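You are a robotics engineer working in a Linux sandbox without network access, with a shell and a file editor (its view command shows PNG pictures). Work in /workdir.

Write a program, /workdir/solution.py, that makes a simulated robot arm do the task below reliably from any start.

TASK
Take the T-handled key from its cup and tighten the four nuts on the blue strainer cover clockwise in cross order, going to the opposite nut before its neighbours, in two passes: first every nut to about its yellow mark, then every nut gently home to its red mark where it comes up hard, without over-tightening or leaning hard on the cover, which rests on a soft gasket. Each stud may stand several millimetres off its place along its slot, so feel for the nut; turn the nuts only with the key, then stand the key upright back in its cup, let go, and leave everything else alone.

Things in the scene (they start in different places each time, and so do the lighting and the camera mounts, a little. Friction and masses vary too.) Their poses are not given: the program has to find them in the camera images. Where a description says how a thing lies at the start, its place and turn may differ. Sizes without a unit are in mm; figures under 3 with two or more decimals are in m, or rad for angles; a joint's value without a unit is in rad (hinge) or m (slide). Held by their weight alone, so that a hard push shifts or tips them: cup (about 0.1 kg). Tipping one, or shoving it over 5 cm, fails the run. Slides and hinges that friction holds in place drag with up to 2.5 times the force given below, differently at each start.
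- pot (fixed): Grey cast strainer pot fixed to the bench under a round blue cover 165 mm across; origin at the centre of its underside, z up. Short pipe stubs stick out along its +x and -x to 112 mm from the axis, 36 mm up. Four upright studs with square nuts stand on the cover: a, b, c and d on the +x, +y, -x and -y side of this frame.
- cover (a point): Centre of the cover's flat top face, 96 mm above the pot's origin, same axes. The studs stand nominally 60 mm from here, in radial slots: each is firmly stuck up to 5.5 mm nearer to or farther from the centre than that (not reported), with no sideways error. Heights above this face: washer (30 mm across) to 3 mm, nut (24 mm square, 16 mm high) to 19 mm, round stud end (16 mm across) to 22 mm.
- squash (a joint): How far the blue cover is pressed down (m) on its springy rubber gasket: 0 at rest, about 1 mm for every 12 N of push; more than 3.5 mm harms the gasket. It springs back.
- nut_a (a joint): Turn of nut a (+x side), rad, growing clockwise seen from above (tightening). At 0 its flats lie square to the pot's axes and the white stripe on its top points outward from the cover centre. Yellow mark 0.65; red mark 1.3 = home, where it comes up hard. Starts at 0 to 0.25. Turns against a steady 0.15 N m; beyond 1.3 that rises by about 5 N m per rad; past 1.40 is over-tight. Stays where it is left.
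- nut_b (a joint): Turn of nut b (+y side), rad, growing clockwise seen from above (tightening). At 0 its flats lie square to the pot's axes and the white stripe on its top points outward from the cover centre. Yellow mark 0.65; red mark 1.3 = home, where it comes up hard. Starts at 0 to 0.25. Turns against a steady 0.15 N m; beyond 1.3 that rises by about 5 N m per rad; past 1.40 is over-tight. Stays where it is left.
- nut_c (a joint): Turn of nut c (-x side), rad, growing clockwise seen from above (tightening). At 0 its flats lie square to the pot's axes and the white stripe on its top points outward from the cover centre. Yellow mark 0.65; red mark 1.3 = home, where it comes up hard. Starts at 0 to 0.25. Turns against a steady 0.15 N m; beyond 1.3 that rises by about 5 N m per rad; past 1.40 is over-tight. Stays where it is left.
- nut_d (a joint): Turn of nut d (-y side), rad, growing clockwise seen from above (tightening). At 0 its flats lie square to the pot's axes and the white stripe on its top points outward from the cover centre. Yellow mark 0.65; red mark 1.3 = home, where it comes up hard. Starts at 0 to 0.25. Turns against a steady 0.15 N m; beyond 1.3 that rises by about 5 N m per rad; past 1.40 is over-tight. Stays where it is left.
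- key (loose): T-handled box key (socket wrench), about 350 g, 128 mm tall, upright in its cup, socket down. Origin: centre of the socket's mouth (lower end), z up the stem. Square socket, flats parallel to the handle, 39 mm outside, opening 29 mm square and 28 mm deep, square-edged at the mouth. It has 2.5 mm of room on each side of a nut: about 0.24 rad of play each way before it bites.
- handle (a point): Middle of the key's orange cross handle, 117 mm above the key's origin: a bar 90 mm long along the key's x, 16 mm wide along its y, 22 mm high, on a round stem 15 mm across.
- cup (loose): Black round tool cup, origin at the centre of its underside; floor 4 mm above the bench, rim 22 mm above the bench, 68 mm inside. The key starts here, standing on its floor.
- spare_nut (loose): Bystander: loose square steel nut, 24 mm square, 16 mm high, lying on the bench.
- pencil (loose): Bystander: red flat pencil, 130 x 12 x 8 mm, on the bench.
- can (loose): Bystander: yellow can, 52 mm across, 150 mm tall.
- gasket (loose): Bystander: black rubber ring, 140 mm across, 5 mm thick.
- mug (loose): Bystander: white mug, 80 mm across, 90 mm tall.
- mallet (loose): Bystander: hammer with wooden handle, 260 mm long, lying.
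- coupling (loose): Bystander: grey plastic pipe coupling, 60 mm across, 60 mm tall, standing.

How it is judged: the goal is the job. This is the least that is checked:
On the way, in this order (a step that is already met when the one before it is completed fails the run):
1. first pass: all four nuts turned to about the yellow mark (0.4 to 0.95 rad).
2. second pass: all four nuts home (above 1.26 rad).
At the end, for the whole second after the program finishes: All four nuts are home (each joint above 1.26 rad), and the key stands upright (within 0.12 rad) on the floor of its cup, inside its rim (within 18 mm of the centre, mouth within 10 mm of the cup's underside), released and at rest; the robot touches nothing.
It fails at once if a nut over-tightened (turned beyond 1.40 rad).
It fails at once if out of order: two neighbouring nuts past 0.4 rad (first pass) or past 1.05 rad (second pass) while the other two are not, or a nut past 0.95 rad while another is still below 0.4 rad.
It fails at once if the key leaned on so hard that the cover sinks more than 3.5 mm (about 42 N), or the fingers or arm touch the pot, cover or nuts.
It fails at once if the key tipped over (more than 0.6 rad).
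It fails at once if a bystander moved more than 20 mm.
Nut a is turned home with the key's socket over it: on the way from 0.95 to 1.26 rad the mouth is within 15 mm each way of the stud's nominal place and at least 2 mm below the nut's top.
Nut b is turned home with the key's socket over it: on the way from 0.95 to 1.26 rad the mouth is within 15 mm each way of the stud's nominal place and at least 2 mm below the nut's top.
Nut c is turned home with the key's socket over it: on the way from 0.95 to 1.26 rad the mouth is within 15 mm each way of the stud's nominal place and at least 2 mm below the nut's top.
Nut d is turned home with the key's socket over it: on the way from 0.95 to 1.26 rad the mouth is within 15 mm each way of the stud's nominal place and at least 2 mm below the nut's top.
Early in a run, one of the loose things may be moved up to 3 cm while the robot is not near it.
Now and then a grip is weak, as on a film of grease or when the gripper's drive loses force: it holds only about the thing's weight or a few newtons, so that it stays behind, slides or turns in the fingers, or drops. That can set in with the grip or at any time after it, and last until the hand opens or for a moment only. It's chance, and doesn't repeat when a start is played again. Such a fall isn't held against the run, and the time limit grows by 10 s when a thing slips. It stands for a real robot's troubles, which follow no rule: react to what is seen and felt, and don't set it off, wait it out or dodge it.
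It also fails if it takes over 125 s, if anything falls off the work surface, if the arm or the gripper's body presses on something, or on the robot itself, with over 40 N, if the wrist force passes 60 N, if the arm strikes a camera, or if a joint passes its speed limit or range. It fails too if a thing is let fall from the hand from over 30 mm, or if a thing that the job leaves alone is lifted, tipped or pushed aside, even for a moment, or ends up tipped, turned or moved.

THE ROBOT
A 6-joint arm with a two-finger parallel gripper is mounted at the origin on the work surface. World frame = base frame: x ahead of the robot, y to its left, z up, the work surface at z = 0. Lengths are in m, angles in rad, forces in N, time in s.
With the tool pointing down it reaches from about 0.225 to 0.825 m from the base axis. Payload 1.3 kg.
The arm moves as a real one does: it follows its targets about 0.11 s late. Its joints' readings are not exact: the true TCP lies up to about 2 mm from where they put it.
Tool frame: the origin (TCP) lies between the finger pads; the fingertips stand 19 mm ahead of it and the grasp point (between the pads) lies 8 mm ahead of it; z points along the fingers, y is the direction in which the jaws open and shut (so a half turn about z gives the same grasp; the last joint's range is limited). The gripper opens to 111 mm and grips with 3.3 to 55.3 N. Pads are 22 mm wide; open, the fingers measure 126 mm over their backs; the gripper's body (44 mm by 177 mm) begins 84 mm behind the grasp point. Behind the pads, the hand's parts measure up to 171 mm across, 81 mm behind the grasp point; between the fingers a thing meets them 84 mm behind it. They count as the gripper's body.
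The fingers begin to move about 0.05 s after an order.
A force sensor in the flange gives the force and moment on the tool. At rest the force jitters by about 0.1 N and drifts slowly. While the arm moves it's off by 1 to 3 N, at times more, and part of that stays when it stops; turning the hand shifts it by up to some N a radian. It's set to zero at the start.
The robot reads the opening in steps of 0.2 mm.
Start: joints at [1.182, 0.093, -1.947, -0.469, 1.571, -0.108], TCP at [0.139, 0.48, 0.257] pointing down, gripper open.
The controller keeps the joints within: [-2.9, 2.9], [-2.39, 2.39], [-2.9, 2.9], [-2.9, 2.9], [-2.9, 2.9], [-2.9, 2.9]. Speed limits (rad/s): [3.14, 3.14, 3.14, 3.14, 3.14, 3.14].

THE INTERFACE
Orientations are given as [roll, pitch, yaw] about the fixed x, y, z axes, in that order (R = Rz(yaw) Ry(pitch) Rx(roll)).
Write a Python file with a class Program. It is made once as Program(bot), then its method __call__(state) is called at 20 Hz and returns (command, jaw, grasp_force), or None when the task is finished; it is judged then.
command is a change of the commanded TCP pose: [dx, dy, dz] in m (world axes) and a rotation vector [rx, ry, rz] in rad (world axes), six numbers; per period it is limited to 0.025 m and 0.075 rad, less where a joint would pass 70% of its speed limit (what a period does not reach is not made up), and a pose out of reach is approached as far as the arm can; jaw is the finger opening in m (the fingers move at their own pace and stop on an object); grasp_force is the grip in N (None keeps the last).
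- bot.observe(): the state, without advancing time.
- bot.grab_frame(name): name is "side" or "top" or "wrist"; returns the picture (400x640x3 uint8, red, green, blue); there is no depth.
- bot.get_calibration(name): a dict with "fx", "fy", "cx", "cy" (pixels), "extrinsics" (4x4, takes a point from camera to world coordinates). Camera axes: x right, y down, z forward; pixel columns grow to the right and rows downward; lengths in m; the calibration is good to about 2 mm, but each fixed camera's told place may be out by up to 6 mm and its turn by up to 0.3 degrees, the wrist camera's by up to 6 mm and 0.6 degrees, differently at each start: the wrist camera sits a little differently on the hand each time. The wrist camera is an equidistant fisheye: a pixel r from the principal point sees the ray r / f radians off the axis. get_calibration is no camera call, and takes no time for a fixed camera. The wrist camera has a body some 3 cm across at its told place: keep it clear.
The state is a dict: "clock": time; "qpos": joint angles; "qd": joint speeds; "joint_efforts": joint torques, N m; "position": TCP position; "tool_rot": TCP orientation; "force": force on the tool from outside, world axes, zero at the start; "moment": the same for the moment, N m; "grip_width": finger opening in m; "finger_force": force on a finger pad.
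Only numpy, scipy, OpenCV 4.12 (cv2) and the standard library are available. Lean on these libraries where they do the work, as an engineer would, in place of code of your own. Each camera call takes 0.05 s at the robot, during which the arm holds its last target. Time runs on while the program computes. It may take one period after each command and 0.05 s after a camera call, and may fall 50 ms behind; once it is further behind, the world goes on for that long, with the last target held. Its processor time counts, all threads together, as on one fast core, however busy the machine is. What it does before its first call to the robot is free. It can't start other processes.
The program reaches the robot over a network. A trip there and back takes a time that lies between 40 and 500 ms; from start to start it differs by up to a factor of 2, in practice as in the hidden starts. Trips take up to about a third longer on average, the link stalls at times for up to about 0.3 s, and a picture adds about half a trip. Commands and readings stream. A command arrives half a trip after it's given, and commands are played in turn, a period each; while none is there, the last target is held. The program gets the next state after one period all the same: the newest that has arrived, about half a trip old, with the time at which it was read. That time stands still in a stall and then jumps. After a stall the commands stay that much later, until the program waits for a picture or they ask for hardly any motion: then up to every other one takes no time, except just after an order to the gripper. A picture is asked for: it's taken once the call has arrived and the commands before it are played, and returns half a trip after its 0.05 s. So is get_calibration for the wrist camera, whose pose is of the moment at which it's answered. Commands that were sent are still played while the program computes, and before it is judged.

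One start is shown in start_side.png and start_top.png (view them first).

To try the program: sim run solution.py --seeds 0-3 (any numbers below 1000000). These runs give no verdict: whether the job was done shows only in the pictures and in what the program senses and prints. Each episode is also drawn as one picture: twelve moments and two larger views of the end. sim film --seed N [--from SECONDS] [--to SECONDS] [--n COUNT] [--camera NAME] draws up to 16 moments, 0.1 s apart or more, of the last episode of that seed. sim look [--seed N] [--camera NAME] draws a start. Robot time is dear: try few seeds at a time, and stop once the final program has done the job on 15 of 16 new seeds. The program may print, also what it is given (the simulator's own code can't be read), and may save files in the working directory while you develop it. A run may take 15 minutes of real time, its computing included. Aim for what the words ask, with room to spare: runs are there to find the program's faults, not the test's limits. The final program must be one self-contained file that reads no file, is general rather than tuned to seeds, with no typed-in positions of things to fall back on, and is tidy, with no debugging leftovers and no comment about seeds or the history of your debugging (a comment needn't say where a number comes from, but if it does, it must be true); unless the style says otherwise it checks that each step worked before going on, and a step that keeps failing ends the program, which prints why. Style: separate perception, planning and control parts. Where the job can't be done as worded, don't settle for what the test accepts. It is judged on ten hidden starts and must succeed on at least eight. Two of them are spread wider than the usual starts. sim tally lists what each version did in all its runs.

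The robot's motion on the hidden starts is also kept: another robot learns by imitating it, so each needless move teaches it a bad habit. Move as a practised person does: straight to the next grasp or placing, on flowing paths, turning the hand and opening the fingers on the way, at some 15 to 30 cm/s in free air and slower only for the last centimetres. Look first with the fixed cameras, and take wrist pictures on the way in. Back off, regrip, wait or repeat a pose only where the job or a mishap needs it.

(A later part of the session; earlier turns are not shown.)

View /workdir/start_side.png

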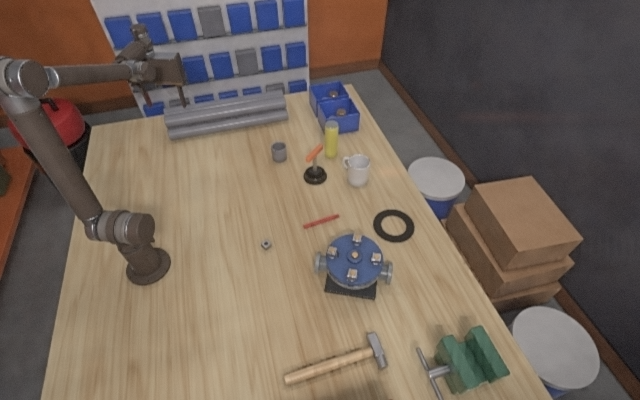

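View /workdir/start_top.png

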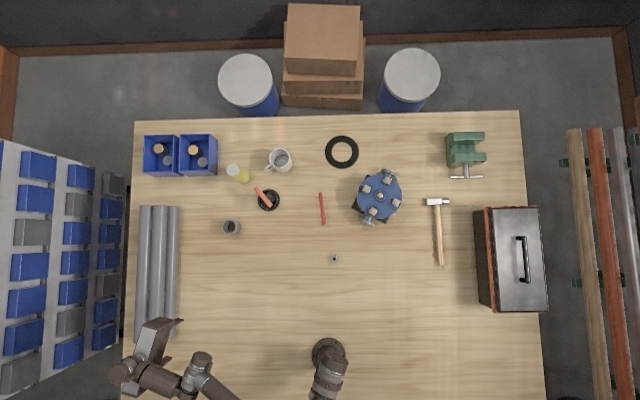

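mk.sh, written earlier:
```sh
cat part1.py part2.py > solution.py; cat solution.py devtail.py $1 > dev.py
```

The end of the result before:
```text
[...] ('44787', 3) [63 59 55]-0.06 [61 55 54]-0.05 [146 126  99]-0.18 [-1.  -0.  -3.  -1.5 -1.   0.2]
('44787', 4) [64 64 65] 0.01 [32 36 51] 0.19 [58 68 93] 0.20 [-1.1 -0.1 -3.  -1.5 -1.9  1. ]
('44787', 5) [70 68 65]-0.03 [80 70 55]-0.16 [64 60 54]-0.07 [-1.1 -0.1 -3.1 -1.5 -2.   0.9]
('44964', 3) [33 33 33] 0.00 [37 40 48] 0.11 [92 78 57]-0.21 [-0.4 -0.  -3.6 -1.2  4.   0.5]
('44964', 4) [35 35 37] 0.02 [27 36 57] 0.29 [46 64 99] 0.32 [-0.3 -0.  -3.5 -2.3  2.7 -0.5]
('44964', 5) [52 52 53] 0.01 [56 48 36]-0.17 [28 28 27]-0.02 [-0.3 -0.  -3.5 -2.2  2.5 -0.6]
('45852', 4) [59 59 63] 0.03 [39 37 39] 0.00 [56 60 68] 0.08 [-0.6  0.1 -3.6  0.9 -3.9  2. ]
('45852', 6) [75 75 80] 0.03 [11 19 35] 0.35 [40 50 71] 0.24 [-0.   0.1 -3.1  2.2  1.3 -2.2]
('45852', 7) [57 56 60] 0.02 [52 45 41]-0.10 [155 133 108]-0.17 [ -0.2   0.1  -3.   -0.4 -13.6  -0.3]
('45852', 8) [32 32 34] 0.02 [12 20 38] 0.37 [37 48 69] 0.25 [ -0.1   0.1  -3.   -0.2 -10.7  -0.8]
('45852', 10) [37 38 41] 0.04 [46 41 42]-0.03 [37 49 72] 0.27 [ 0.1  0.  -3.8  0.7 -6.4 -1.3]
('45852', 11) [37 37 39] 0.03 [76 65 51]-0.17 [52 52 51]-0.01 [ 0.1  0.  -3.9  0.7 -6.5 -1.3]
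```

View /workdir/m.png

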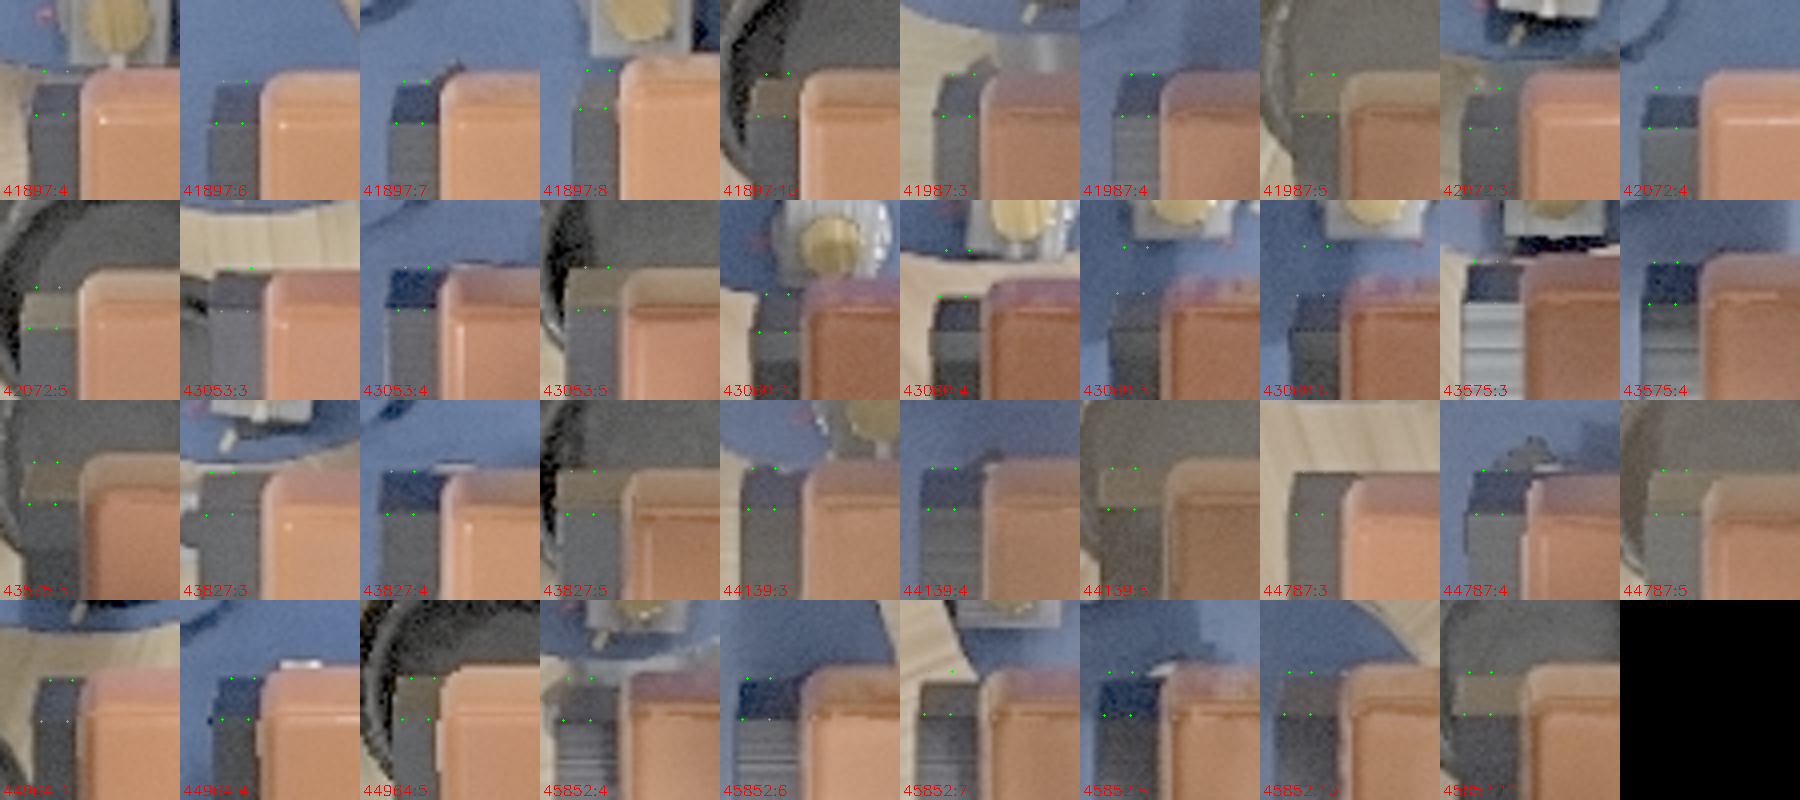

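```bash
cd /workdir && cat > t9.py <<'E'
from t8 import *
import itertools
pitches=np.arange(-0.2,0.2001,0.01); F=[]
for e in S:
    s=mk(e); k=s.x[s.KEY].copy()
    if e[0]=='43060' and e[1]>3: k[0]=-.001; k[4]=.015
    if (e[0],e[1]) in(('41897',4),): k[4]=-.005
    if (e[0],e[1]) in(('45852',7),): k[4]=-.004
    s.x[s.KEY]=k; top=SOCKET_HEIGHT-HANDLE_Z; H=SOCKET_HALF
    O=dict(handle=handle_outline(s.eye('key'),True),top=socket_front(top),mouth=socket_front(-HANDLE_Z+.002),corner=line([H,H,-HANDLE_Z+.004],[H,H,top-.006],8),
       inner=joined(socket_front(top-.013),socket_front(top-.023)))
    f={}
    for n,(p,t) in O.items():
        _,nm=s.drawn('key',p,t); px=np.array([s.pixels('hand',apply(pose(k[:3],k[3:]+[0,a,0]),p)) for a in pitches]); px[...,1]=np.minimum(px[...,1],s.body_row())
        f[n]=s.picture.contrast(px,nm); f[n+'t']=s.picture.contrast(px,nm,ORANGE if n=='handle' else BRASS_TO_BLUE)
    F.append(f)
def ev(fn,pen,verbose=False):
    bad=0;err=[];mar=[]
    for e,f in zip(S,F):
        sc=fn(f); w=[]
        for d in (-.08,-.04,-.02,0,.02,.04,.08):
            t=np.where(abs(pitches-d)<.1201,sc-pen*abs(pitches-d),-9); a=pitches[t.argmax()]; w.append(a)
            bad+=abs(a)>.025; err.append(min(abs(a),.03))
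        m=sc[abs(pitches)<.021].max()-sc[(abs(pitches)>.035)&(abs(pitches)<.13)].max(); mar.append(m/sc.max())
        if verbose and (np.abs(w).max()>.015 or m<.3): print(e[:2],np.round(w,2),'%.2f'%m)
    return bad,round(np.mean(err),4),np.percentile(mar,[0,10,50]).round(2)
T=lambda v,s:np.tanh(v/s).mean(1)
print('old',ev(lambda f:3*T(f['handlet'],25)+.5*T(f['topt'],6)+.5*T(f['moutht'],6),1.5))
R=[]
for wh,tt,st,sm,sc_,wc,wi in itertools.product((3,6),('top','topt'),(3,6),(3,6,10),(3,6,10),(0,.5,1),(0,.5,1)):
    fn=lambda f:wh*T(f['handlet'],25)+.5*T(f[tt],st)+.5*T(f['mouth'],sm)+wc*T(f['corner'],sc_)-wi*.5*T(f['inner'],6)
    R.append((ev(fn,1.5),wh,tt,st,sm,sc_,wc,wi))
R.sort(key=lambda r:(r[0][0],-r[0][2][1]))
for r in R[:14]: print(r)
_,wh,tt,st,sm,sc_,wc,wi=R[0]; ev(fn,1.5,True)
E
python3 t9.py
```

```text
old (np.int64(52), np.float64(0.0119), array([-0.2 , -0.11,  0.19]))
((np.int64(5), np.float64(0.0053), array([-0.01,  0.08,  0.17])), 6, 'top', 6, 3, 10, 0.5, 0.5)
((np.int64(5), np.float64(0.0056), array([-0.01,  0.07,  0.16])), 6, 'top', 3, 3, 10, 0.5, 0.5)
((np.int64(5), np.float64(0.0054), array([-0.01,  0.07,  0.14])), 6, 'top', 6, 3, 6, 1, 0)
((np.int64(5), np.float64(0.0053), array([-0.  ,  0.07,  0.15])), 6, 'top', 6, 3, 10, 0.5, 0)
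((np.int64(5), np.float64(0.0048), array([-0.01,  0.06,  0.18])), 3, 'top', 6, 3, 10, 0.5, 0)
((np.int64(5), np.float64(0.0055), array([-0.01,  0.05,  0.15])), 6, 'top', 3, 3, 6, 1, 0.5)
((np.int64(5), np.float64(0.0059), array([-0.02,  0.05,  0.17])), 6, 'top', 6, 3, 10, 1, 0.5)
((np.int64(6), np.float64(0.005), array([-0.02,  0.08,  0.15])), 6, 'top', 6, 3, 6, 0.5, 0.5)
((np.int64(6), np.float64(0.006), array([-0.02,  0.08,  0.18])), 6, 'top', 6, 3, 10, 0.5, 1)
((np.int64(6), np.float64(0.0059), array([-0.03,  0.07,  0.2 ])), 3, 'top', 6, 3, 10, 0.5, 1)
((np.int64(6), np.float64(0.0059), array([-0.02,  0.07,  0.16])), 6, 'top', 6, 3, 6, 1, 1)
((np.int64(6), np.float64(0.005), array([-0.03,  0.07,  0.17])), 6, 'top', 6, 6, 10, 0.5, 0)
((np.int64(6), np.float64(0.0072), array([-0.04,  0.07,  0.16])), 6, 'topt', 3, 3, 6, 1, 0.5)
((np.int64(6), np.float64(0.0077), array([-0.07,  0.07,  0.18])), 6, 'topt', 3, 3, 10, 1, 0.5)
('41897', 8) [0.   0.   0.   0.   0.01 0.01 0.01] 0.25
('43060', 3) [0.   0.   0.   0.   0.   0.07 0.07] -0.04
('43060', 4) [-0.01 -0.01 -0.01 -0.01 -0.01 -0.01 -0.01] 0.11
('43060', 5) [-0.01 -0.01 -0.01 -0.01  0.04  0.04  0.04] 0.01
('43060', 6) [-0.01 -0.01 -0.01 -0.01 -0.01 -0.01 -0.01] 0.28
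('45852', 7) [0.01 0.01 0.01 0.01 0.02 0.02 0.02] 0.41
```

```bash
cd /workdir && python3 - <<'E'
from ed import Ed
rep=Ed('part1.py')
rep('''        outlines = [(handle_outline(self.eye("key"), True), ORANGE / 25, 3.0),
                    (joined(socket_front(SOCKET_HEIGHT - HANDLE_Z), socket_front(-HANDLE_Z)), BRASS_TO_BLUE / 6, 1.0)]
''','''        top, mouth, corner = SOCKET_HEIGHT - HANDLE_Z, 0.002 - HANDLE_Z, [SOCKET_HALF, SOCKET_HALF]
        outlines = [(handle_outline(self.eye("key"), True), ORANGE, 25, 4.0),     # tint, full contrast, weight
                    (socket_front(top), None, 6, 0.5),
                    (socket_front(mouth), None, 3, 0.5),
                    (line([*corner, mouth + 0.002], [*corner, top - 0.006], 8), None, 10, 0.5)]
''')
rep("for (points, tangents), tint, weight in outlines:","for (points, tangents), tint, full, weight in outlines:")
rep("np.tanh(self.picture.contrast(pixels, normals, tint)).mean(1)","np.tanh(self.picture.contrast(pixels, normals, tint) / full).mean(1)")
E
sh mk.sh; cat > t10.py <<'E'
from t8 import *
import time
ims=[];bad=0;n=0
for e in S:
    s=mk(e); k=s.x[s.KEY].copy()
    if e[0]=='43060' and e[1]>3: k[0]=-.001; k[4]=.01
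    if (e[0],e[1]) in(('41897',4),('45852',7)): k[4]=-.005
    m=lambda k:apply(pose(k[:3],k[3:]),-HANDLE_Z*UP)
    out=[]
    for d,dz,sw in ((-.08,0,.12),(-.03,0,.05),(0,0,.12),(.03,0,.05),(.08,0,.12),(0,.008,.05),(0.02,-.006,.05)):
        s=mk(e); s.x[s.KEY]=k+[0,0,dz,0,d,0]; t=time.time(); sl=s.held_key_has_slid(); s.refind_held_key(sl,sw); t=time.time()-t
        r=(m(s.x[s.KEY])-m(k))*1e3; out.append('%s%4.1f/%4.1f'%('s' if sl else ' ',r[0],r[2])); bad+=abs(r[0])>2.2; n+=1
        if d==0 and dz==0: ims.append(crop(e,s))
    print(e[:2],*out,'%.2f'%t)
print(bad,n); sheet(ims)
E
python3 t10.py
```

```text
('41897', 4)   2.2/ 0.1   2.7/ 0.2   1.4/ 0.0   1.8/ 0.1 s 1.8/ 0.1 s 1.3/-0.0 s-2.3/-1.3 0.07
('41897', 6)   0.3/ 0.1   0.3/ 0.1   0.2/ 0.1   0.3/ 0.1 s 0.1/ 0.1 s 0.1/ 0.1 s 0.1/ 0.1 0.06
('41897', 7)   0.0/-0.1   0.0/-0.1   0.0/-0.1   0.0/-0.1 s-0.1/-0.2 s 0.0/-0.1 s-0.8/-0.2 0.06
('41897', 8) s-0.1/ 0.0 s-0.1/ 0.0 s 0.1/ 0.1 s-0.1/ 0.0 s-0.1/ 0.0 s 0.1/ 0.1 s-0.9/-0.0 0.07
('41897', 10) s-0.1/-0.1  -0.1/ 0.0  -0.0/ 0.0  -0.1/ 0.0 s-0.1/-0.1 s-0.1/-0.1 s-0.1/-0.1 0.07
('41987', 3) s 0.2/-0.1   0.2/-0.0   0.1/-0.1   0.2/-0.0 s 0.2/-0.1 s 0.1/-0.1 s 0.2/-0.1 0.07
('41987', 4) s-0.1/-0.3  -0.0/-0.2  -0.0/-0.2  -0.0/-0.2 s-0.1/-0.3 s-0.0/-0.3 s-0.9/-0.4 0.07
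('41987', 5) s 1.0/-0.0   1.0/-0.1   0.7/-0.1   1.0/-0.1 s 1.0/-0.0 s 0.7/-0.2 s 1.0/-0.0 0.07
('42072', 3) s 0.4/ 0.2   0.4/ 0.2   0.3/ 0.2   0.4/ 0.2 s 0.2/ 0.1 s 0.3/ 0.1 s-0.8/-0.1 0.07
('42072', 4) s-0.0/-0.1   0.1/-0.0   0.1/-0.0   0.1/-0.0 s-0.0/-0.1 s 0.1/-0.1 s-0.9/-0.2 0.07
('42072', 5) s-0.4/-0.1  -0.3/-0.1  -0.3/-0.1  -0.3/-0.1 s-0.5/-0.3 s-0.3/-0.1 s-1.1/-0.2 0.07
('43053', 3) s 0.3/-0.0   0.4/ 0.0   0.1/-0.1   0.2/-0.1 s 0.2/-0.0 s 0.1/-0.0 s 0.2/-0.0 0.06
('43053', 4) s 0.6/ 0.8   0.5/ 0.6   0.3/ 0.5   0.3/ 0.5 s 0.3/ 0.8 s 0.4/ 0.8 s-0.6/ 0.7 0.06
('43053', 5) s 1.2/-1.0   1.3/-0.7   0.8/-0.7   1.3/-0.7 s 1.2/-1.0 s 0.7/-1.1 s 1.2/-1.0 0.05
('43060', 3)  -0.0/-0.1  -0.0/-0.1  -0.1/-0.1  -0.0/-0.1  -9.1/ 0.3  -6.2/ 8.3  -2.2/-5.9 0.03
('43060', 4)   0.9/-0.0   2.1/ 0.1   0.8/-0.0   0.8/-0.0   0.8/-0.0   4.9/ 8.1  -1.3/-5.9 0.03
('43060', 5)   1.0/-0.1   1.0/-0.1   0.5/-0.1  -6.1/ 0.1  -6.1/ 0.1  -3.5/ 8.1  -1.9/-6.0 0.03
('43060', 6)   0.9/-0.1   0.9/-0.1   0.5/-0.2   0.9/-0.1   0.9/-0.1   3.4/ 8.1  -1.7/-5.9 0.03
('43575', 3) s 0.2/ 0.2   0.2/ 0.1   0.1/ 0.1   0.1/ 0.2 s-7.6/-1.4 s 0.1/ 0.2 s-0.6/ 0.5 0.07
('43575', 4) s-0.7/-0.8  -0.6/-0.5  -0.5/-0.5  -0.6/-0.5 s-9.6/-3.0 s-0.6/-0.8 s-1.4/-0.9 0.06
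('43575', 5) s 1.0/-0.3   1.0/-0.1   0.6/-0.1   0.8/-0.2 s 0.8/-0.3 s 0.6/-0.4 s 0.8/-0.3 0.07
('43827', 3)  -0.5/-0.3  -0.5/-0.3  -0.3/-0.3  -0.5/-0.3 s-0.7/-0.5 s-0.4/-0.5 s-1.1/-0.1 0.07
('43827', 4) s 0.2/ 0.0   0.2/ 0.0   0.2/ 0.0   0.2/ 0.0 s 0.2/ 0.0 s 0.2/ 0.1 s 0.2/ 0.0 0.08
('43827', 5) s 1.3/ 0.1   1.3/ 0.1   0.9/ 0.1   1.3/ 0.1 s 1.3/ 0.1 s 0.9/ 0.1 s 1.3/ 0.1 0.07
('44139', 3) s-0.0/ 0.1  -0.0/ 0.1  -0.0/ 0.0  -0.0/ 0.1 s-0.0/ 0.1 s-0.0/ 0.1 s-0.0/ 0.1 0.07
('44139', 4) s 0.1/ 0.2   0.1/ 0.1   0.1/ 0.1   0.1/ 0.1 s 0.1/ 0.2 s 0.1/ 0.2 s 0.1/ 0.2 0.07
('44139', 5) s 0.9/ 0.1   0.9/ 0.1   0.7/ 0.1   0.9/ 0.1 s 0.9/ 0.1 s 0.7/ 0.1 s 0.9/ 0.1 0.07
('44787', 3) s 0.4/-0.6   0.2/ 0.1   0.1/ 0.1   0.2/ 0.1 s 0.4/-0.6 s 0.1/-0.0 s 0.4/-0.6 0.06
('44787', 4) s 0.0/-0.1   0.0/-0.1   0.0/-0.1   0.0/-0.1 s 0.0/-0.1 s 0.0/-0.1 s 0.0/-0.1 0.06
('44787', 5) s-1.1/-1.4  -0.9/-0.9  -0.7/-0.9  -0.9/-0.9 s-1.1/-1.4 s-0.9/-1.3 s-1.1/-1.4 0.06
('44964', 3)  -0.5/-0.2  -0.5/-0.2  -0.4/-0.2  -0.5/-0.2 s-0.5/-0.3 s-0.4/-0.3 s-0.5/-0.3 0.07
('44964', 4) s 0.7/ 0.5   0.9/ 0.4   0.6/ 0.4   0.9/ 0.4 s 0.7/ 0.5 s 0.7/ 0.6 s 0.7/ 0.5 0.06
('44964', 5) s 1.3/ 0.5   1.2/ 0.4   0.8/ 0.3   1.2/ 0.4 s 1.3/ 0.5 s 0.9/ 0.4 s 1.3/ 0.5 0.06
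('45852', 4) s-1.9/-0.5  -1.7/-0.2  -1.2/-0.1  -2.4/-0.3 s-12.7/-2.7 s-1.3/-0.4 s-2.2/-0.8 0.06
('45852', 6) s 0.1/ 0.5  -0.0/ 0.1  -0.0/ 0.1  -0.1/ 0.1  -0.1/ 0.1 s 0.1/ 0.5 s-0.8/ 0.2 0.06
('45852', 7) s 1.2/ 0.1   1.0/ 0.0   0.8/ 0.0  -3.7/-1.0   0.7/-0.0 s 0.8/ 0.1 s-0.6/-0.2 0.06
('45852', 8) s-1.5/-0.2  -1.5/-0.1  -0.8/-0.2  -1.5/-0.1  -1.5/-0.1 s-0.9/-0.2 s-1.9/-0.3 0.07
('45852', 10) s-0.0/-0.1   0.0/-0.0  -0.0/-0.0   0.0/-0.0 s-10.6/-2.9 s-0.0/-0.1 s-0.0/-0.1 0.07
('45852', 11) s 0.3/ 1.0   0.1/ 0.7   0.1/ 0.7   0.0/ 0.7   0.0/ 0.7 s 0.3/ 1.0 s-0.6/ 0.9 0.07
17 273
```

```bash
cd /workdir && python3 show.py 43575 | head -6 | cut -c100-; python3 show.py 44139 | head -6| cut -c100-; python3 show.py 43575 5.8 8 1;python3 show.py 44139 5.8 8 1
```

```text
-447.5    0.     0.     0.     0. ] key [ 470.   253.   121.     0.     0.  2356.2] cup [0. 0.] 0.12 0.12 0.12 0.12
.  -447.5    0.     0.     0.     0. ] key [ 465.2  247.1  121.1   -0.1    0.1 -993.2] cup [461.3 249.4] 0.12 0.12 0.12 0.12
 -444.1   -1.3    1.8   -1.5    0.3] key [ 2.   0.  -3.1  0.4 -1.1 -0.7] cup [461.5 249.4] 0.01 0.23 0.15 0.11
0.1 -444.    -1.5    1.8   -1.5    0.2] key [ 1.8  0.1 -3.5  1.2  0.  -1. ] cup [461.4 249.3] 0.62 0.63 0.62 0.62
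0.1 -444.    -1.5    1.8   -1.5    0.2] key [ 1.8  0.1 -3.5  1.2 -0.1 -1.1] cup [465.2 245.6] 1.33 1.33 1.34 1.33
 -444.    -1.5    1.8   -1.5    0.2] key [ 468.   246.4  120.9   -0.    -0.  -244.5] cup [465.2 245.6] 1.33 1.33 1.34 1.33
 241.2    0.     0.     0.     0. ] key [435.  261.  121.    0.    0.  698.1] cup [0. 0.] 0.12 0.12 0.12 0.12
.   241.2    0.     0.     0.     0. ] key [427.2 253.8 120.1  -0.   -0.4 597. ] cup [429.2 257.2] 0.12 0.12 0.12 0.12
0.2  244.9   -4.7    4.7    1.6   -3. ] key [ 1.2  0.  -2.9 -0.7  0.8 -0.5] cup [429.3 257.3] 0.25 0.07 0.12 0.06
0.3  245.6   -4.7    4.7    1.6   -3.1] key [ 1.2  0.  -2.8 -0.7  1.  -1. ] cup [429.3 257.3] 0.63 0.62 0.61 0.62
  245.6   -4.7    4.7    1.6   -3.1] key [ 1.2  0.  -2.8 -0.7  0.9 -1. ] cup [429.8 252.1] 1.33 1.36 1.34 1.34
  245.6   -4.7    4.7    1.6   -3.1] key [  433.    253.3   120.8    -0.1    -0.1 -1138.5] cup [429.8 252.1] 1.33 1.36 1.34 1.34
5.84 y/fetch_key/hold_until cmd [465.1 247.2 124.1] -2.148 meas [464.7 247.7 127.7] -2.150 F [-2.1 -2.1 -0.2] M 0.04 -0.02 0.131 w 45.0 0
5.89 y/fetch_key/hold_until cmd [465.1 247.2 124.1] -2.148 meas [464.8 247.5 126.1] -2.150 F [-2.1 -2.3  0.1] M 0.04 -0.06 0.131 w 45.0 0
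5.94 y/fetch_key/hold_until cmd [465.1 247.2 124.1] -2.148 meas [464.9 247.5 125.1] -2.150 F [-2.7 -2.4  0.5] M 0.05 -0.04 0.121 w 45.0 0
6.00 y/fetch_key/hold_until cmd [465.1 247.2 124.1] -2.148 meas [465.  247.4 124.6] -2.149 F [-2.4 -2.3  0.1] M 0.03 -0.03 0.129 w 45.0 0
6.05 y/fetch_key/hold_until cmd [465.1 247.2 124.1] -2.148 meas [465.1 247.3 124.4] -2.149 F [-2.7 -2.1  0.3] M 0.05 -0.04 0.162 w 45.0 0
6.08 y/fetch_key/hold_until cmd [465.1 247.2 124.1] -2.148 meas [465.2 247.3 124.4] -2.149 F [-2.6 -2.1  0.4] M 0.04 -0.04 0.146 w 44.4 0
6.15 y/fetch_key/hold_until cmd [465.1 247.2 124.1] -2.148 meas [465.2 247.3 124.4] -2.149 F [-2.5 -2.3  0.5] M 0.04 -0.04 0.140 w 37.4 0
6.20 y/fetch_key/hold_until cmd [465.1 247.2 124.1] -2.148 meas [465.2 247.2 124.3] -2.149 F [-2.5 -2.1  0.3] M 0.05 -0.04 0.143 w 30.3 0
6.25 y/fetch_key/hold_until cmd [465.1 247.2 124.1] -2.148 meas [465.2 247.2 124.3] -2.149 F [-2.5 -2.1  0.4] M 0.05 -0.03 0.137 w 22.6 0
6.30 t_cover/view_nut/glide cmd [465.2 247.1   4. ] -1.025 meas [465.3 247.3   4.1] -1.025 F [-0.1 -1.  -1. ] M 0.16 -0.32 0.133 w 15.8 55
6.34 t_cover/view_nut/glide cmd [465.2 247.1   4.6] -1.025 meas [465.3 247.3   4.1] -1.025 F [-1.8 -1.9 -0.2] M 0.08 -0.10 0.135 w 15.8 55
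6.39 t_cover/view_nut/glide cmd [465.2 247.1   6. ] -1.025 meas [465.4 247.3   4.1] -1.025 F [-2.1 -2.   0.4] M 0.07 -0.09 0.131 w 15.8 55
6.43 t_cover/view_nut/glide cmd [465.2 247.1   8.1] -1.025 meas [465.4 247.3   4.1] -1.025 F [-2.1 -2.2  0.4] M 0.07 -0.09 0.118 w 15.8 55
6.50 t_cover/view_nut/glide cmd [465.2 247.1  11.1] -1.025 meas [465.4 247.3   4.1] -1.025 F [-1.9 -2.1  0.5] M 0.07 -0.09 0.135 w 15.8 55
6.53 t_cover/view_nut/glide cmd [465.2 247.1  14.9] -1.025 meas [465.3 247.3   4.1] -1.025 F [-2.1 -2.   0.5] M 0.06 -0.07 0.133 w 15.8 55
6.59 t_cover/view_nut/glide cmd [465.2 247.1  19.1] -1.025 meas [465.3 247.3   4.1] -1.025 F [-2.  -2.   0.3] M 0.06 -0.08 0.127 w 15.8 55
6.65 t_cover/view_nut/glide cmd [465.2 247.1  23.6] -1.025 meas [465.4 247.3   4.1] -1.025 F [-1.9 -2.   0.6] M 0.06 -0.06 0.132 w 15.8 55
6.69 t_cover/view_nut/glide cmd [465.2 247.1  28.3] -1.025 meas [465.4 247.3   4.1] -1.025 F [-2.  -2.   0.5] M 0.07 -0.07 0.113 w 15.8 55
6.75 t_cover/view_nut/glide cmd [465.2 247.1  33.2] -1.025 meas [465.4 247.3   4.1] -1.025 F [-2.  -1.9  0.6] M 0.07 -0.09 0.116 w 15.8 55
6.79 t_cover/view_nut/glide cmd [465.2 247.1  38.4] -1.025 meas [465.4 247.3   4.1] -1.025 F [-2.1 -2.2  0.4] M 0.06 -0.06 0.149 w 15.8 55
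6.84 t_cover/view_nut/glide cmd [465.2 247.1  44. ] -1.025 meas [465.4 247.3   4.1] -1.025 F [-1.8 -2.1  0.6] M 0.03 -0.08 0.148 w 15.8 55
6.90 t_cover/view_nut/glide cmd [465.2 247.1  50. ] -1.025 meas [464.9 247.1   4.1] -1.025 F [-1.4 -2.1 -2.7] M 0.12 -0.18 0.116 w 15.8 55
6.95 t_cover/view_nut/glide cmd [465.2 247.1  56.4] -1.025 meas [463.  246.1   4.5] -1.025 F [-2.4 -2.6 -4.6] M 0.02 0.03 0.108 w 15.8 55
7.00 t_cover/view_nut/glide cmd [465.2 247.1  63. ] -1.025 meas [461.7 245.2   7. ] -1.025 F [-3.  -2.1 -4.9] M -0.00 0.06 0.129 w 15.8 55
7.05 t_cover/view_nut/glide cmd [465.2 247.1  69.7] -1.025 meas [462.  245.2  11.6] -1.025 F [-2.1 -2.1 -4.6] M 0.01 -0.01 0.143 w 15.8 55
7.09 t_cover/view_nut/glide cmd [465.2 247.1  76.2] -1.025 meas [463.1 245.5  16.5] -1.025 F [-2.2 -2.1 -3.6] M 0.04 -0.07 0.121 w 15.8 55
7.14 t_cover/view_nut/glide cmd [465.2 247.1  82.2] -1.025 meas [464.  245.9  22.2] -1.025 F [-2.4 -2.6 -3. ] M 0.04 -0.11 0.148 w 15.8 55
7.20 t_cover/view_nut/glide cmd [465.2 246.9  87.6] -1.025 meas [463.4 245.6  27.7] -1.025 F [-2.4 -2.2 -3.8] M 0.02 -0.05 0.110 w 15.8 55
7.24 t_cover/view_nut/glide cmd [465.2 246.3  92.4] -1.024 meas [462.7 245.3  31.5] -1.025 F [-2.1 -2.4 -4.3] M 0.02 -0.03 0.127 w 15.8 55
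7.30 t_cover/view_nut/glide cmd [465.3 245.4  96.7] -1.022 meas [462.  245.   37.3] -1.025 F [-2.9 -2.  -4.1] M 0.01 -0.04 0.132 w 15.8 55
7.35 t_cover/view_nut/glide cmd [465.4 243.8 100.7] -1.018 meas [461.8 245.   43.1] -1.025 F [-3.6 -1.9 -3.9] M 0.04 -0.05 0.136 w 15.8 55
7.40 t_cover/view_nut/glide cmd [465.6 241.3 104.6] -1.014 meas [461.7 244.9  49.2] -1.025 F [-3.3 -2.4 -3.9] M 0.04 -0.04 0.128 w 15.8 55
7.45 t_cover/view_nut/glide cmd [465.8 238.  108.5] -1.007 meas [461.6 244.9  55.7] -1.025 F [-2.9 -2.  -4.6] M 0.01 -0.05 0.129 w 15.8 55
7.48 t_cover/view_nut/glide cmd [466.1 233.7 112.3] -0.998 meas [461.6 244.9  60. ] -1.025 F [-2.4 -2.1 -4.9] M 0.01 -0.04 0.119 w 15.8 55
7.55 t_cover/view_nut/glide cmd [466.5 228.2 116. ] -0.987 meas [461.7 244.9  68.7] -1.025 F [-2.7 -2.4 -3.4] M 0.03 -0.06 0.127 w 15.8 55
7.58 t_cover/view_nut/glide cmd [467.  221.5 119.8] -0.974 meas [461.8 245.   72.8] -1.025 F [-2.6 -2.  -3. ] M 0.03 -0.08 0.141 w 15.8 55
7.65 t_cover/view_nut/glide cmd [467.6 213.2 123.4] -0.957 meas [461.8 245.   80.3] -1.025 F [-2.6 -2.6 -3.7] M 0.04 -0.06 0.109 w 15.8 55
7.70 t_cover/view_nut/glide cmd [468.3 203.5 127. ] -0.937 meas [461.6 244.9  85.3] -1.025 F [-2.5 -1.6 -3.3] M 0.05 -0.05 0.115 w 15.8 55
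7.73 t_cover/view_nut/glide cmd [469.  192.5 130.4] -0.915 meas [461.3 244.7  88.3] -1.024 F [-2.5 -1.5 -4.2] M 0.04 -0.05 0.122 w 15.8 55
7.79 t_cover/view_nut/glide cmd [469.9 180.3 133.4] -0.891 meas [461.1 244.3  93.6] -1.022 F [-2.4 -2.4 -3.7] M 0.02 -0.05 0.105 w 15.8 55
7.83 t_cover/view_nut/glide cmd [470.8 167.3 136.2] -0.864 meas [461.2 243.9  97.7] -1.020 F [-1.9 -1.6 -3.8] M 0.05 -0.07 0.113 w 15.8 55
7.90 t_cover/view_nut/glide cmd [471.8 153.8 138.6] -0.837 meas [461.3 242.9 104.3] -1.017 F [-2.1 -2.3 -3.6] M 0.05 -0.07 0.122 w 15.8 55
7.95 t_cover/view_nut/glide cmd [472.7 139.9 140.7] -0.809 meas [461.  241.7 109. ] -1.009 F [-4.6  0.5 -3.7] M 0.46 0.14 0.127 w 15.8 55
8.00 t_cover/view_nut/glide cmd [473.7 125.8 142.4] -0.781 meas [462.9 233.7 113.3] -0.998 F [-2.5 -0.3 -3.2] M 0.05 -0.06 0.128 w 15.8 55
5.80 y/fetch_key/hold_until cmd [427.2 253.9 122.9] -0.597 meas [427.  253.8 125.4] -0.597 F [-0.9 -1.7 -0.2] M -0.05 0.04 -0.050 w 45.0 0
5.85 y/fetch_key/hold_until cmd [427.2 253.9 122.9] -0.597 meas [427.1 253.8 124.2] -0.597 F [-1.2 -1.2  0.1] M -0.07 0.02 -0.065 w 45.0 0
5.89 y/fetch_key/hold_until cmd [427.2 253.9 122.9] -0.597 meas [427.1 253.8 123.6] -0.597 F [-1.  -1.2  0.2] M -0.06 0.03 -0.065 w 45.0 0
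5.92 y/fetch_key/hold_until cmd [427.2 253.9 122.9] -0.597 meas [427.2 253.8 123.4] -0.597 F [-0.9 -1.1  0.2] M -0.07 0.01 -0.042 w 45.0 0
6.00 y/fetch_key/hold_until cmd [427.2 253.9 122.9] -0.597 meas [427.3 253.9 123.2] -0.597 F [-0.5 -1.2  0.1] M -0.06 0.03 -0.068 w 45.0 0
6.04 y/fetch_key/hold_until cmd [427.2 253.9 122.9] -0.597 meas [427.3 253.9 123.2] -0.597 F [-0.8 -1.5  0.3] M -0.08 0.03 -0.053 w 42.4 0
6.10 y/fetch_key/hold_until cmd [427.2 253.9 122.9] -0.597 meas [427.3 253.9 123.1] -0.597 F [-0.7 -1.3  0.3] M -0.07 0.04 -0.057 w 35.1 0
6.15 y/fetch_key/hold_until cmd [427.2 253.9 122.9] -0.597 meas [427.3 253.9 123.1] -0.597 F [-0.9 -1.3  0.3] M -0.06 0.02 -0.051 w 27.7 0
6.19 y/fetch_key/hold_until cmd [427.2 253.9 122.9] -0.597 meas [427.3 253.9 123.1] -0.597 F [-0.9 -1.5  0.3] M -0.06 0.04 -0.055 w 21.4 0
6.23 t_cover/view_nut/glide cmd [427.1 253.8   3. ] -0.356 meas [427.4 253.6   3.1] -0.355 F [-1.3 -1.3  0.8] M -0.12 0.06 -0.056 w 15.8 55
6.30 t_cover/view_nut/glide cmd [427.1 253.8   3.6] -0.356 meas [427.4 253.6   3.1] -0.355 F [-0.7 -1.5  0.4] M -0.06 0.02 -0.042 w 15.8 55
6.34 t_cover/view_nut/glide cmd [427.1 253.8   5. ] -0.356 meas [427.4 253.6   3.1] -0.355 F [-0.5 -1.5  0. ] M -0.06 0.02 -0.043 w 15.8 55
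6.40 t_cover/view_nut/glide cmd [427.1 253.8   7.1] -0.356 meas [427.4 253.6   3.1] -0.355 F [-0.8 -1.6  0.4] M -0.08 0.04 -0.042 w 15.8 55
6.45 t_cover/view_nut/glide cmd [427.1 253.8  10.2] -0.356 meas [427.4 253.6   3.1] -0.355 F [-0.6 -1.4  0.4] M -0.08 0.03 -0.042 w 15.8 55
6.49 t_cover/view_nut/glide cmd [427.1 253.8  13.9] -0.356 meas [427.4 253.6   3.1] -0.355 F [-0.7 -1.5  0.5] M -0.07 0.04 -0.050 w 15.8 55
6.55 t_cover/view_nut/glide cmd [427.1 253.8  18.1] -0.356 meas [427.4 253.6   3.1] -0.355 F [-0.8 -1.5  0.5] M -0.09 0.06 -0.049 w 15.8 55
6.59 t_cover/view_nut/glide cmd [427.1 253.8  22.6] -0.356 meas [427.4 253.6   3.1] -0.355 F [-0.7 -1.7  0.5] M -0.08 0.05 -0.042 w 15.8 55
6.65 t_cover/view_nut/glide cmd [427.1 253.8  27.2] -0.356 meas [427.4 253.6   3.1] -0.355 F [-0.7 -1.5  0.7] M -0.08 0.05 -0.062 w 15.8 55
6.70 t_cover/view_nut/glide cmd [427.1 253.8  32.1] -0.356 meas [427.4 253.6   3.1] -0.355 F [-0.9 -1.7  0.8] M -0.09 0.06 -0.051 w 15.8 55
6.74 t_cover/view_nut/glide cmd [427.1 253.8  37.3] -0.356 meas [427.4 253.6   3.1] -0.355 F [-0.8 -1.7  0.5] M -0.09 0.06 -0.050 w 15.8 55
6.80 t_cover/view_nut/glide cmd [427.1 253.8  42.8] -0.356 meas [427.4 253.6   3.1] -0.356 F [-0.8 -1.7  0.6] M -0.06 0.07 -0.048 w 15.8 55
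6.85 t_cover/view_nut/glide cmd [427.1 253.8  48.7] -0.356 meas [427.3 253.6   3.1] -0.356 F [-0.3 -1.2 -0.5] M -0.03 -0.05 -0.054 w 15.8 55
6.88 t_cover/view_nut/glide cmd [427.1 253.8  55. ] -0.356 meas [426.7 253.4   3.2] -0.356 F [-0.5 -1.  -3.2] M -0.04 0.00 -0.039 w 15.8 55
6.94 t_cover/view_nut/glide cmd [427.1 253.8  61.7] -0.356 meas [425.  252.7   4.7] -0.356 F [-0.5 -1.4 -4.6] M -0.05 0.02 -0.069 w 15.8 55
6.99 t_cover/view_nut/glide cmd [427.1 253.8  68.5] -0.356 meas [424.4 252.5   8.1] -0.356 F [-1.  -1.5 -4.1] M -0.07 0.09 -0.056 w 15.8 55
7.05 t_cover/view_nut/glide cmd [427.1 253.8  75.2] -0.356 meas [425.2 253.   13.9] -0.356 F [-0.7 -1.  -3.3] M -0.04 0.04 -0.056 w 15.8 55
7.08 t_cover/view_nut/glide cmd [427.1 253.8  81.6] -0.356 meas [425.7 253.2  17.4] -0.356 F [-0.9 -0.3 -3. ] M -0.04 0.01 -0.041 w 15.8 55
7.15 t_cover/view_nut/glide cmd [427.1 253.6  87.3] -0.356 meas [425.3 253.   23.6] -0.356 F [-0.8 -1.3 -2.6] M -0.05 0.02 -0.047 w 15.8 55
7.17 t_cover/view_nut/glide cmd [427.1 253.1  92.5] -0.355 meas [424.9 252.9  25.8] -0.356 F [-0.7 -1.4 -3.2] M -0.05 0.02 -0.043 w 15.8 55
7.25 t_cover/view_nut/glide cmd [427.1 252.1  97.2] -0.354 meas [424.  252.5  32.9] -0.356 F [-0.2 -1.5 -3.9] M -0.06 0.06 -0.058 w 15.8 55
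7.30 t_cover/view_nut/glide cmd [427.  250.5 101.6] -0.352 meas [423.7 252.3  38.3] -0.356 F [-0.2 -1.4 -3.4] M -0.04 0.04 -0.032 w 15.8 55
7.34 t_cover/view_nut/glide cmd [426.9 248.1 105.8] -0.350 meas [423.5 252.3  43.1] -0.356 F [-0.2 -1.9 -3.8] M -0.06 0.01 -0.055 w 15.8 55
7.40 t_cover/view_nut/glide cmd [426.7 244.9 109.9] -0.347 meas [423.3 252.2  50.2] -0.356 F [-0.1 -1.  -3.9] M -0.04 0.05 -0.042 w 15.8 55
7.45 t_cover/view_nut/glide cmd [426.6 240.7 113.9] -0.343 meas [423.2 252.1  56.7] -0.356 F [-0.4 -1.  -3.5] M -0.05 0.02 -0.059 w 15.8 55
7.49 t_cover/view_nut/glide cmd [426.3 235.5 117.8] -0.337 meas [423.3 252.1  62.2] -0.356 F [-1.2 -1.  -3.5] M -0.06 0.04 -0.061 w 15.8 55
7.55 t_cover/view_nut/glide cmd [426.  229.  121.6] -0.331 meas [423.4 252.2  70. ] -0.356 F [-1.2 -1.4 -2.5] M -0.06 0.04 -0.042 w 15.8 55
7.60 t_cover/view_nut/glide cmd [425.7 221.2 125.4] -0.323 meas [423.4 252.2  76.2] -0.356 F [-0.6 -2.  -3. ] M -0.07 0.02 -0.052 w 15.8 55
7.63 t_cover/view_nut/glide cmd [425.3 211.9 129. ] -0.313 meas [423.4 252.2  80.1] -0.356 F [-0.6 -2.1 -3.2] M -0.04 0.04 -0.070 w 15.8 55
7.70 t_cover/view_nut/glide cmd [424.8 201.1 132.5] -0.303 meas [423.  252.1  87. ] -0.356 F [-0.9 -2.1 -3.3] M -0.02 0.03 -0.063 w 15.8 55
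7.75 t_cover/view_nut/glide cmd [424.3 189.1 135.6] -0.290 meas [422.3 251.8  91.7] -0.356 F [-0.2 -1.5 -3. ] M -0.04 0.01 -0.048 w 15.8 55
7.77 t_cover/view_nut/glide cmd [423.7 176.2 138.4] -0.277 meas [422.1 251.7  93.2] -0.356 F [ 0.1 -1.6 -2.8] M -0.02 0.01 -0.065 w 15.8 55
7.84 t_cover/view_nut/glide cmd [423.1 162.5 140.8] -0.264 meas [420.9 250.9 100.1] -0.355 F [-1.  -1.1 -3.1] M -0.04 0.04 -0.042 w 15.8 55
7.89 t_cover/view_nut/glide cmd [422.5 148.4 142.9] -0.249 meas [420.8 249.3 105.2] -0.355 F [-1.  -0.8 -2.6] M 0.00 0.03 -0.049 w 15.8 55
7.95 t_cover/view_nut/glide cmd [421.8 134.1 144.6] -0.235 meas [420.9 246.  111.2] -0.351 F [-1.3  0.8 -2.5] M 0.29 0.18 -0.059 w 15.8 55
7.99 t_cover/view_nut/glide cmd [421.2 119.6 146. ] -0.220 meas [422.4 239.3 115.1] -0.346 F [-0.2 -0.8 -2.6] M -0.04 -0.02 -0.069 w 15.8 55
```

```bash
cd /workdir && python3 - <<'E'
from ed import Ed
rep=Ed('part2.py')
rep("HOVER_Z, HOP_Z, CARRY_Z, SEATED_Z = 0.126, 0.138, 0.150, 0.103\n",
    "SEATED_Z, HOVER_Z, HOP_Z, VIEW_Z, CARRY_Z = 0.103, 0.126, 0.138, 0.140, 0.150\nVIEW_BACK = 0.044                                 # this far short of a nut, the handle hides none of it\n")
rep('''    def view_nut(self, nut, height):
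        """Stop just short of a nut, where the camera sees it past the key."""
        yaw = self.key_yaw(self.scene.nut_turn[nut])
        x, y, _ = self.axis(nut) - 0.038 * heading(yaw)
        yield from self.arm.glide([*self.way_up(height), (x, y, height, yaw, FAST), (x, y, HOP_Z - 0.004, yaw, 0.1)])
''','''    def view_nut(self, nut):
        """Stop just short of a nut, where the camera sees it past the key."""
        yaw = self.key_yaw(self.scene.nut_turn[nut])
        x, y, _ = self.axis(nut) - VIEW_BACK * heading(yaw)
        way = self.way_up(CARRY_Z)
        yield from self.arm.glide([*way, (x, y, CARRY_Z, yaw, FAST), (x, y, VIEW_Z, yaw, 0.1)])
''')
rep.between("    def inspect_cover(self):","    def move_over(",'''    def inspect_cover(self):
        scene = self.scene
        self.square, order = plan_nuts(scene.x[Scene.POT], scene.pot_yaw, self.arm.place[3])
        yield from self.view_nut(order[0])
        for _ in range(3):
            turns = yield from self.look_at_cover(first=True)
            if len(turns) >= 2:
                break
        else:
            raise Failure("the nuts are not seen")
        scene.nut_turn[list(turns)] = np.clip(list(turns.values()), 0.0, 0.25)
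        self.order, self.unseen = order, set(order) - set(turns)

    def look_at_nut(self, nut):
        """Go by the camera alone for a nut's place and turn."""
        yield from self.view_nut(nut)
        turns = yield from self.look_at_cover()
        self.nudge[nut] = 0.0
        for seen in set(turns) & (self.unseen | {nut}):
            self.scene.nut_turn[seen] = turns[seen]
        self.unseen -= set(turns)

    def look_again(self, nut):
        """After a mishap at a nut, which may have swung the key in the fingers."""
        self.doubt = 0.1
        yield from self.look_at_nut(nut)

''')
rep("yield from self.look_again(nut, max(HOP_Z, touch_z + 0.02))","yield from self.look_again(nut)")
rep("yield from self.look_again(nut, HOP_Z)","yield from self.look_again(nut)")
rep("touch_z + 0.007, yaw, 0.08)","touch_z + 0.012, yaw, 0.08)")
rep('''            if nut not in self.yellow:
                if self.yellow: ''','''            if nut not in self.yellow:
                if nut in self.unseen:
                    yield from self.look_at_nut(nut)
                if self.yellow: ''')
rep('''        self.yellow, self.home = set(), set()     # the nuts that are through each pass
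''','''        self.unseen = set()                       # the nuts that no picture has shown whole
        self.yellow, self.home = set(), set()     # the nuts that are through each pass
''')
rep('''        way = self.way_up(CARRY_Z)
        yield from self.arm.glide([*way, (x''','''        yield from self.arm.glide([*self.way_up(CARRY_Z), (x''')
E
sh mk.sh; grep -n "def inspect_cover" -A34 part2.py; grep -n "look_again\|view_nut" inj*.py devtail.py
```

```text
494:    def inspect_cover(self):
495-        scene = self.scene
496-        self.square, order = plan_nuts(scene.x[Scene.POT], scene.pot_yaw, self.arm.place[3])
497-        yield from self.view_nut(order[0])
498-        for _ in range(3):
499-            turns = yield from self.look_at_cover(first=True)
500-            if len(turns) >= 2:
501-                break
502-        else:
503-            raise Failure("the nuts are not seen")
504-        scene.nut_turn[list(turns)] = np.clip(list(turns.values()), 0.0, 0.25)
505-        self.order, self.unseen = order, set(order) - set(turns)
506-
507-    def look_at_nut(self, nut):
508-        """Go by the camera alone for a nut's place and turn."""
509-        yield from self.view_nut(nut)
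510-        turns = yield from self.look_at_cover()
511-        self.nudge[nut] = 0.0
512-        for seen in set(turns) & (self.unseen | {nut}):
513-            self.scene.nut_turn[seen] = turns[seen]
514-        self.unseen -= set(turns)
515-
516-    def look_again(self, nut):
517-        """After a mishap at a nut, which may have swung the key in the fingers."""
518-        self.doubt = 0.1
519-        yield from self.look_at_nut(nut)
520-
521-    def move_over(self, nut, stop):
522-        """Hop to just above a nut, arriving at rest or sinking on."""
523-        arm = self.arm
524-        x, y, _ = self.axis(nut)
525-        yaw = self.key_yaw(self.scene.nut_turn[nut])
526-        low = arm.place[2] < NUT_Z
527-        if low or np.linalg.norm(arm.place[:2] - (x, y)) > 0.004:
528-            height = CARRY_Z if arm.place[2] < CUP_RIM else HOP_Z if low else max(arm.place[2], HOP_Z - 0.004)
inj1.py:8:    if once('lift','view_nut' in tag): d['weak']=True
inj2.py:8:    if once('cup','view_nut' in tag): d['open']=12
```

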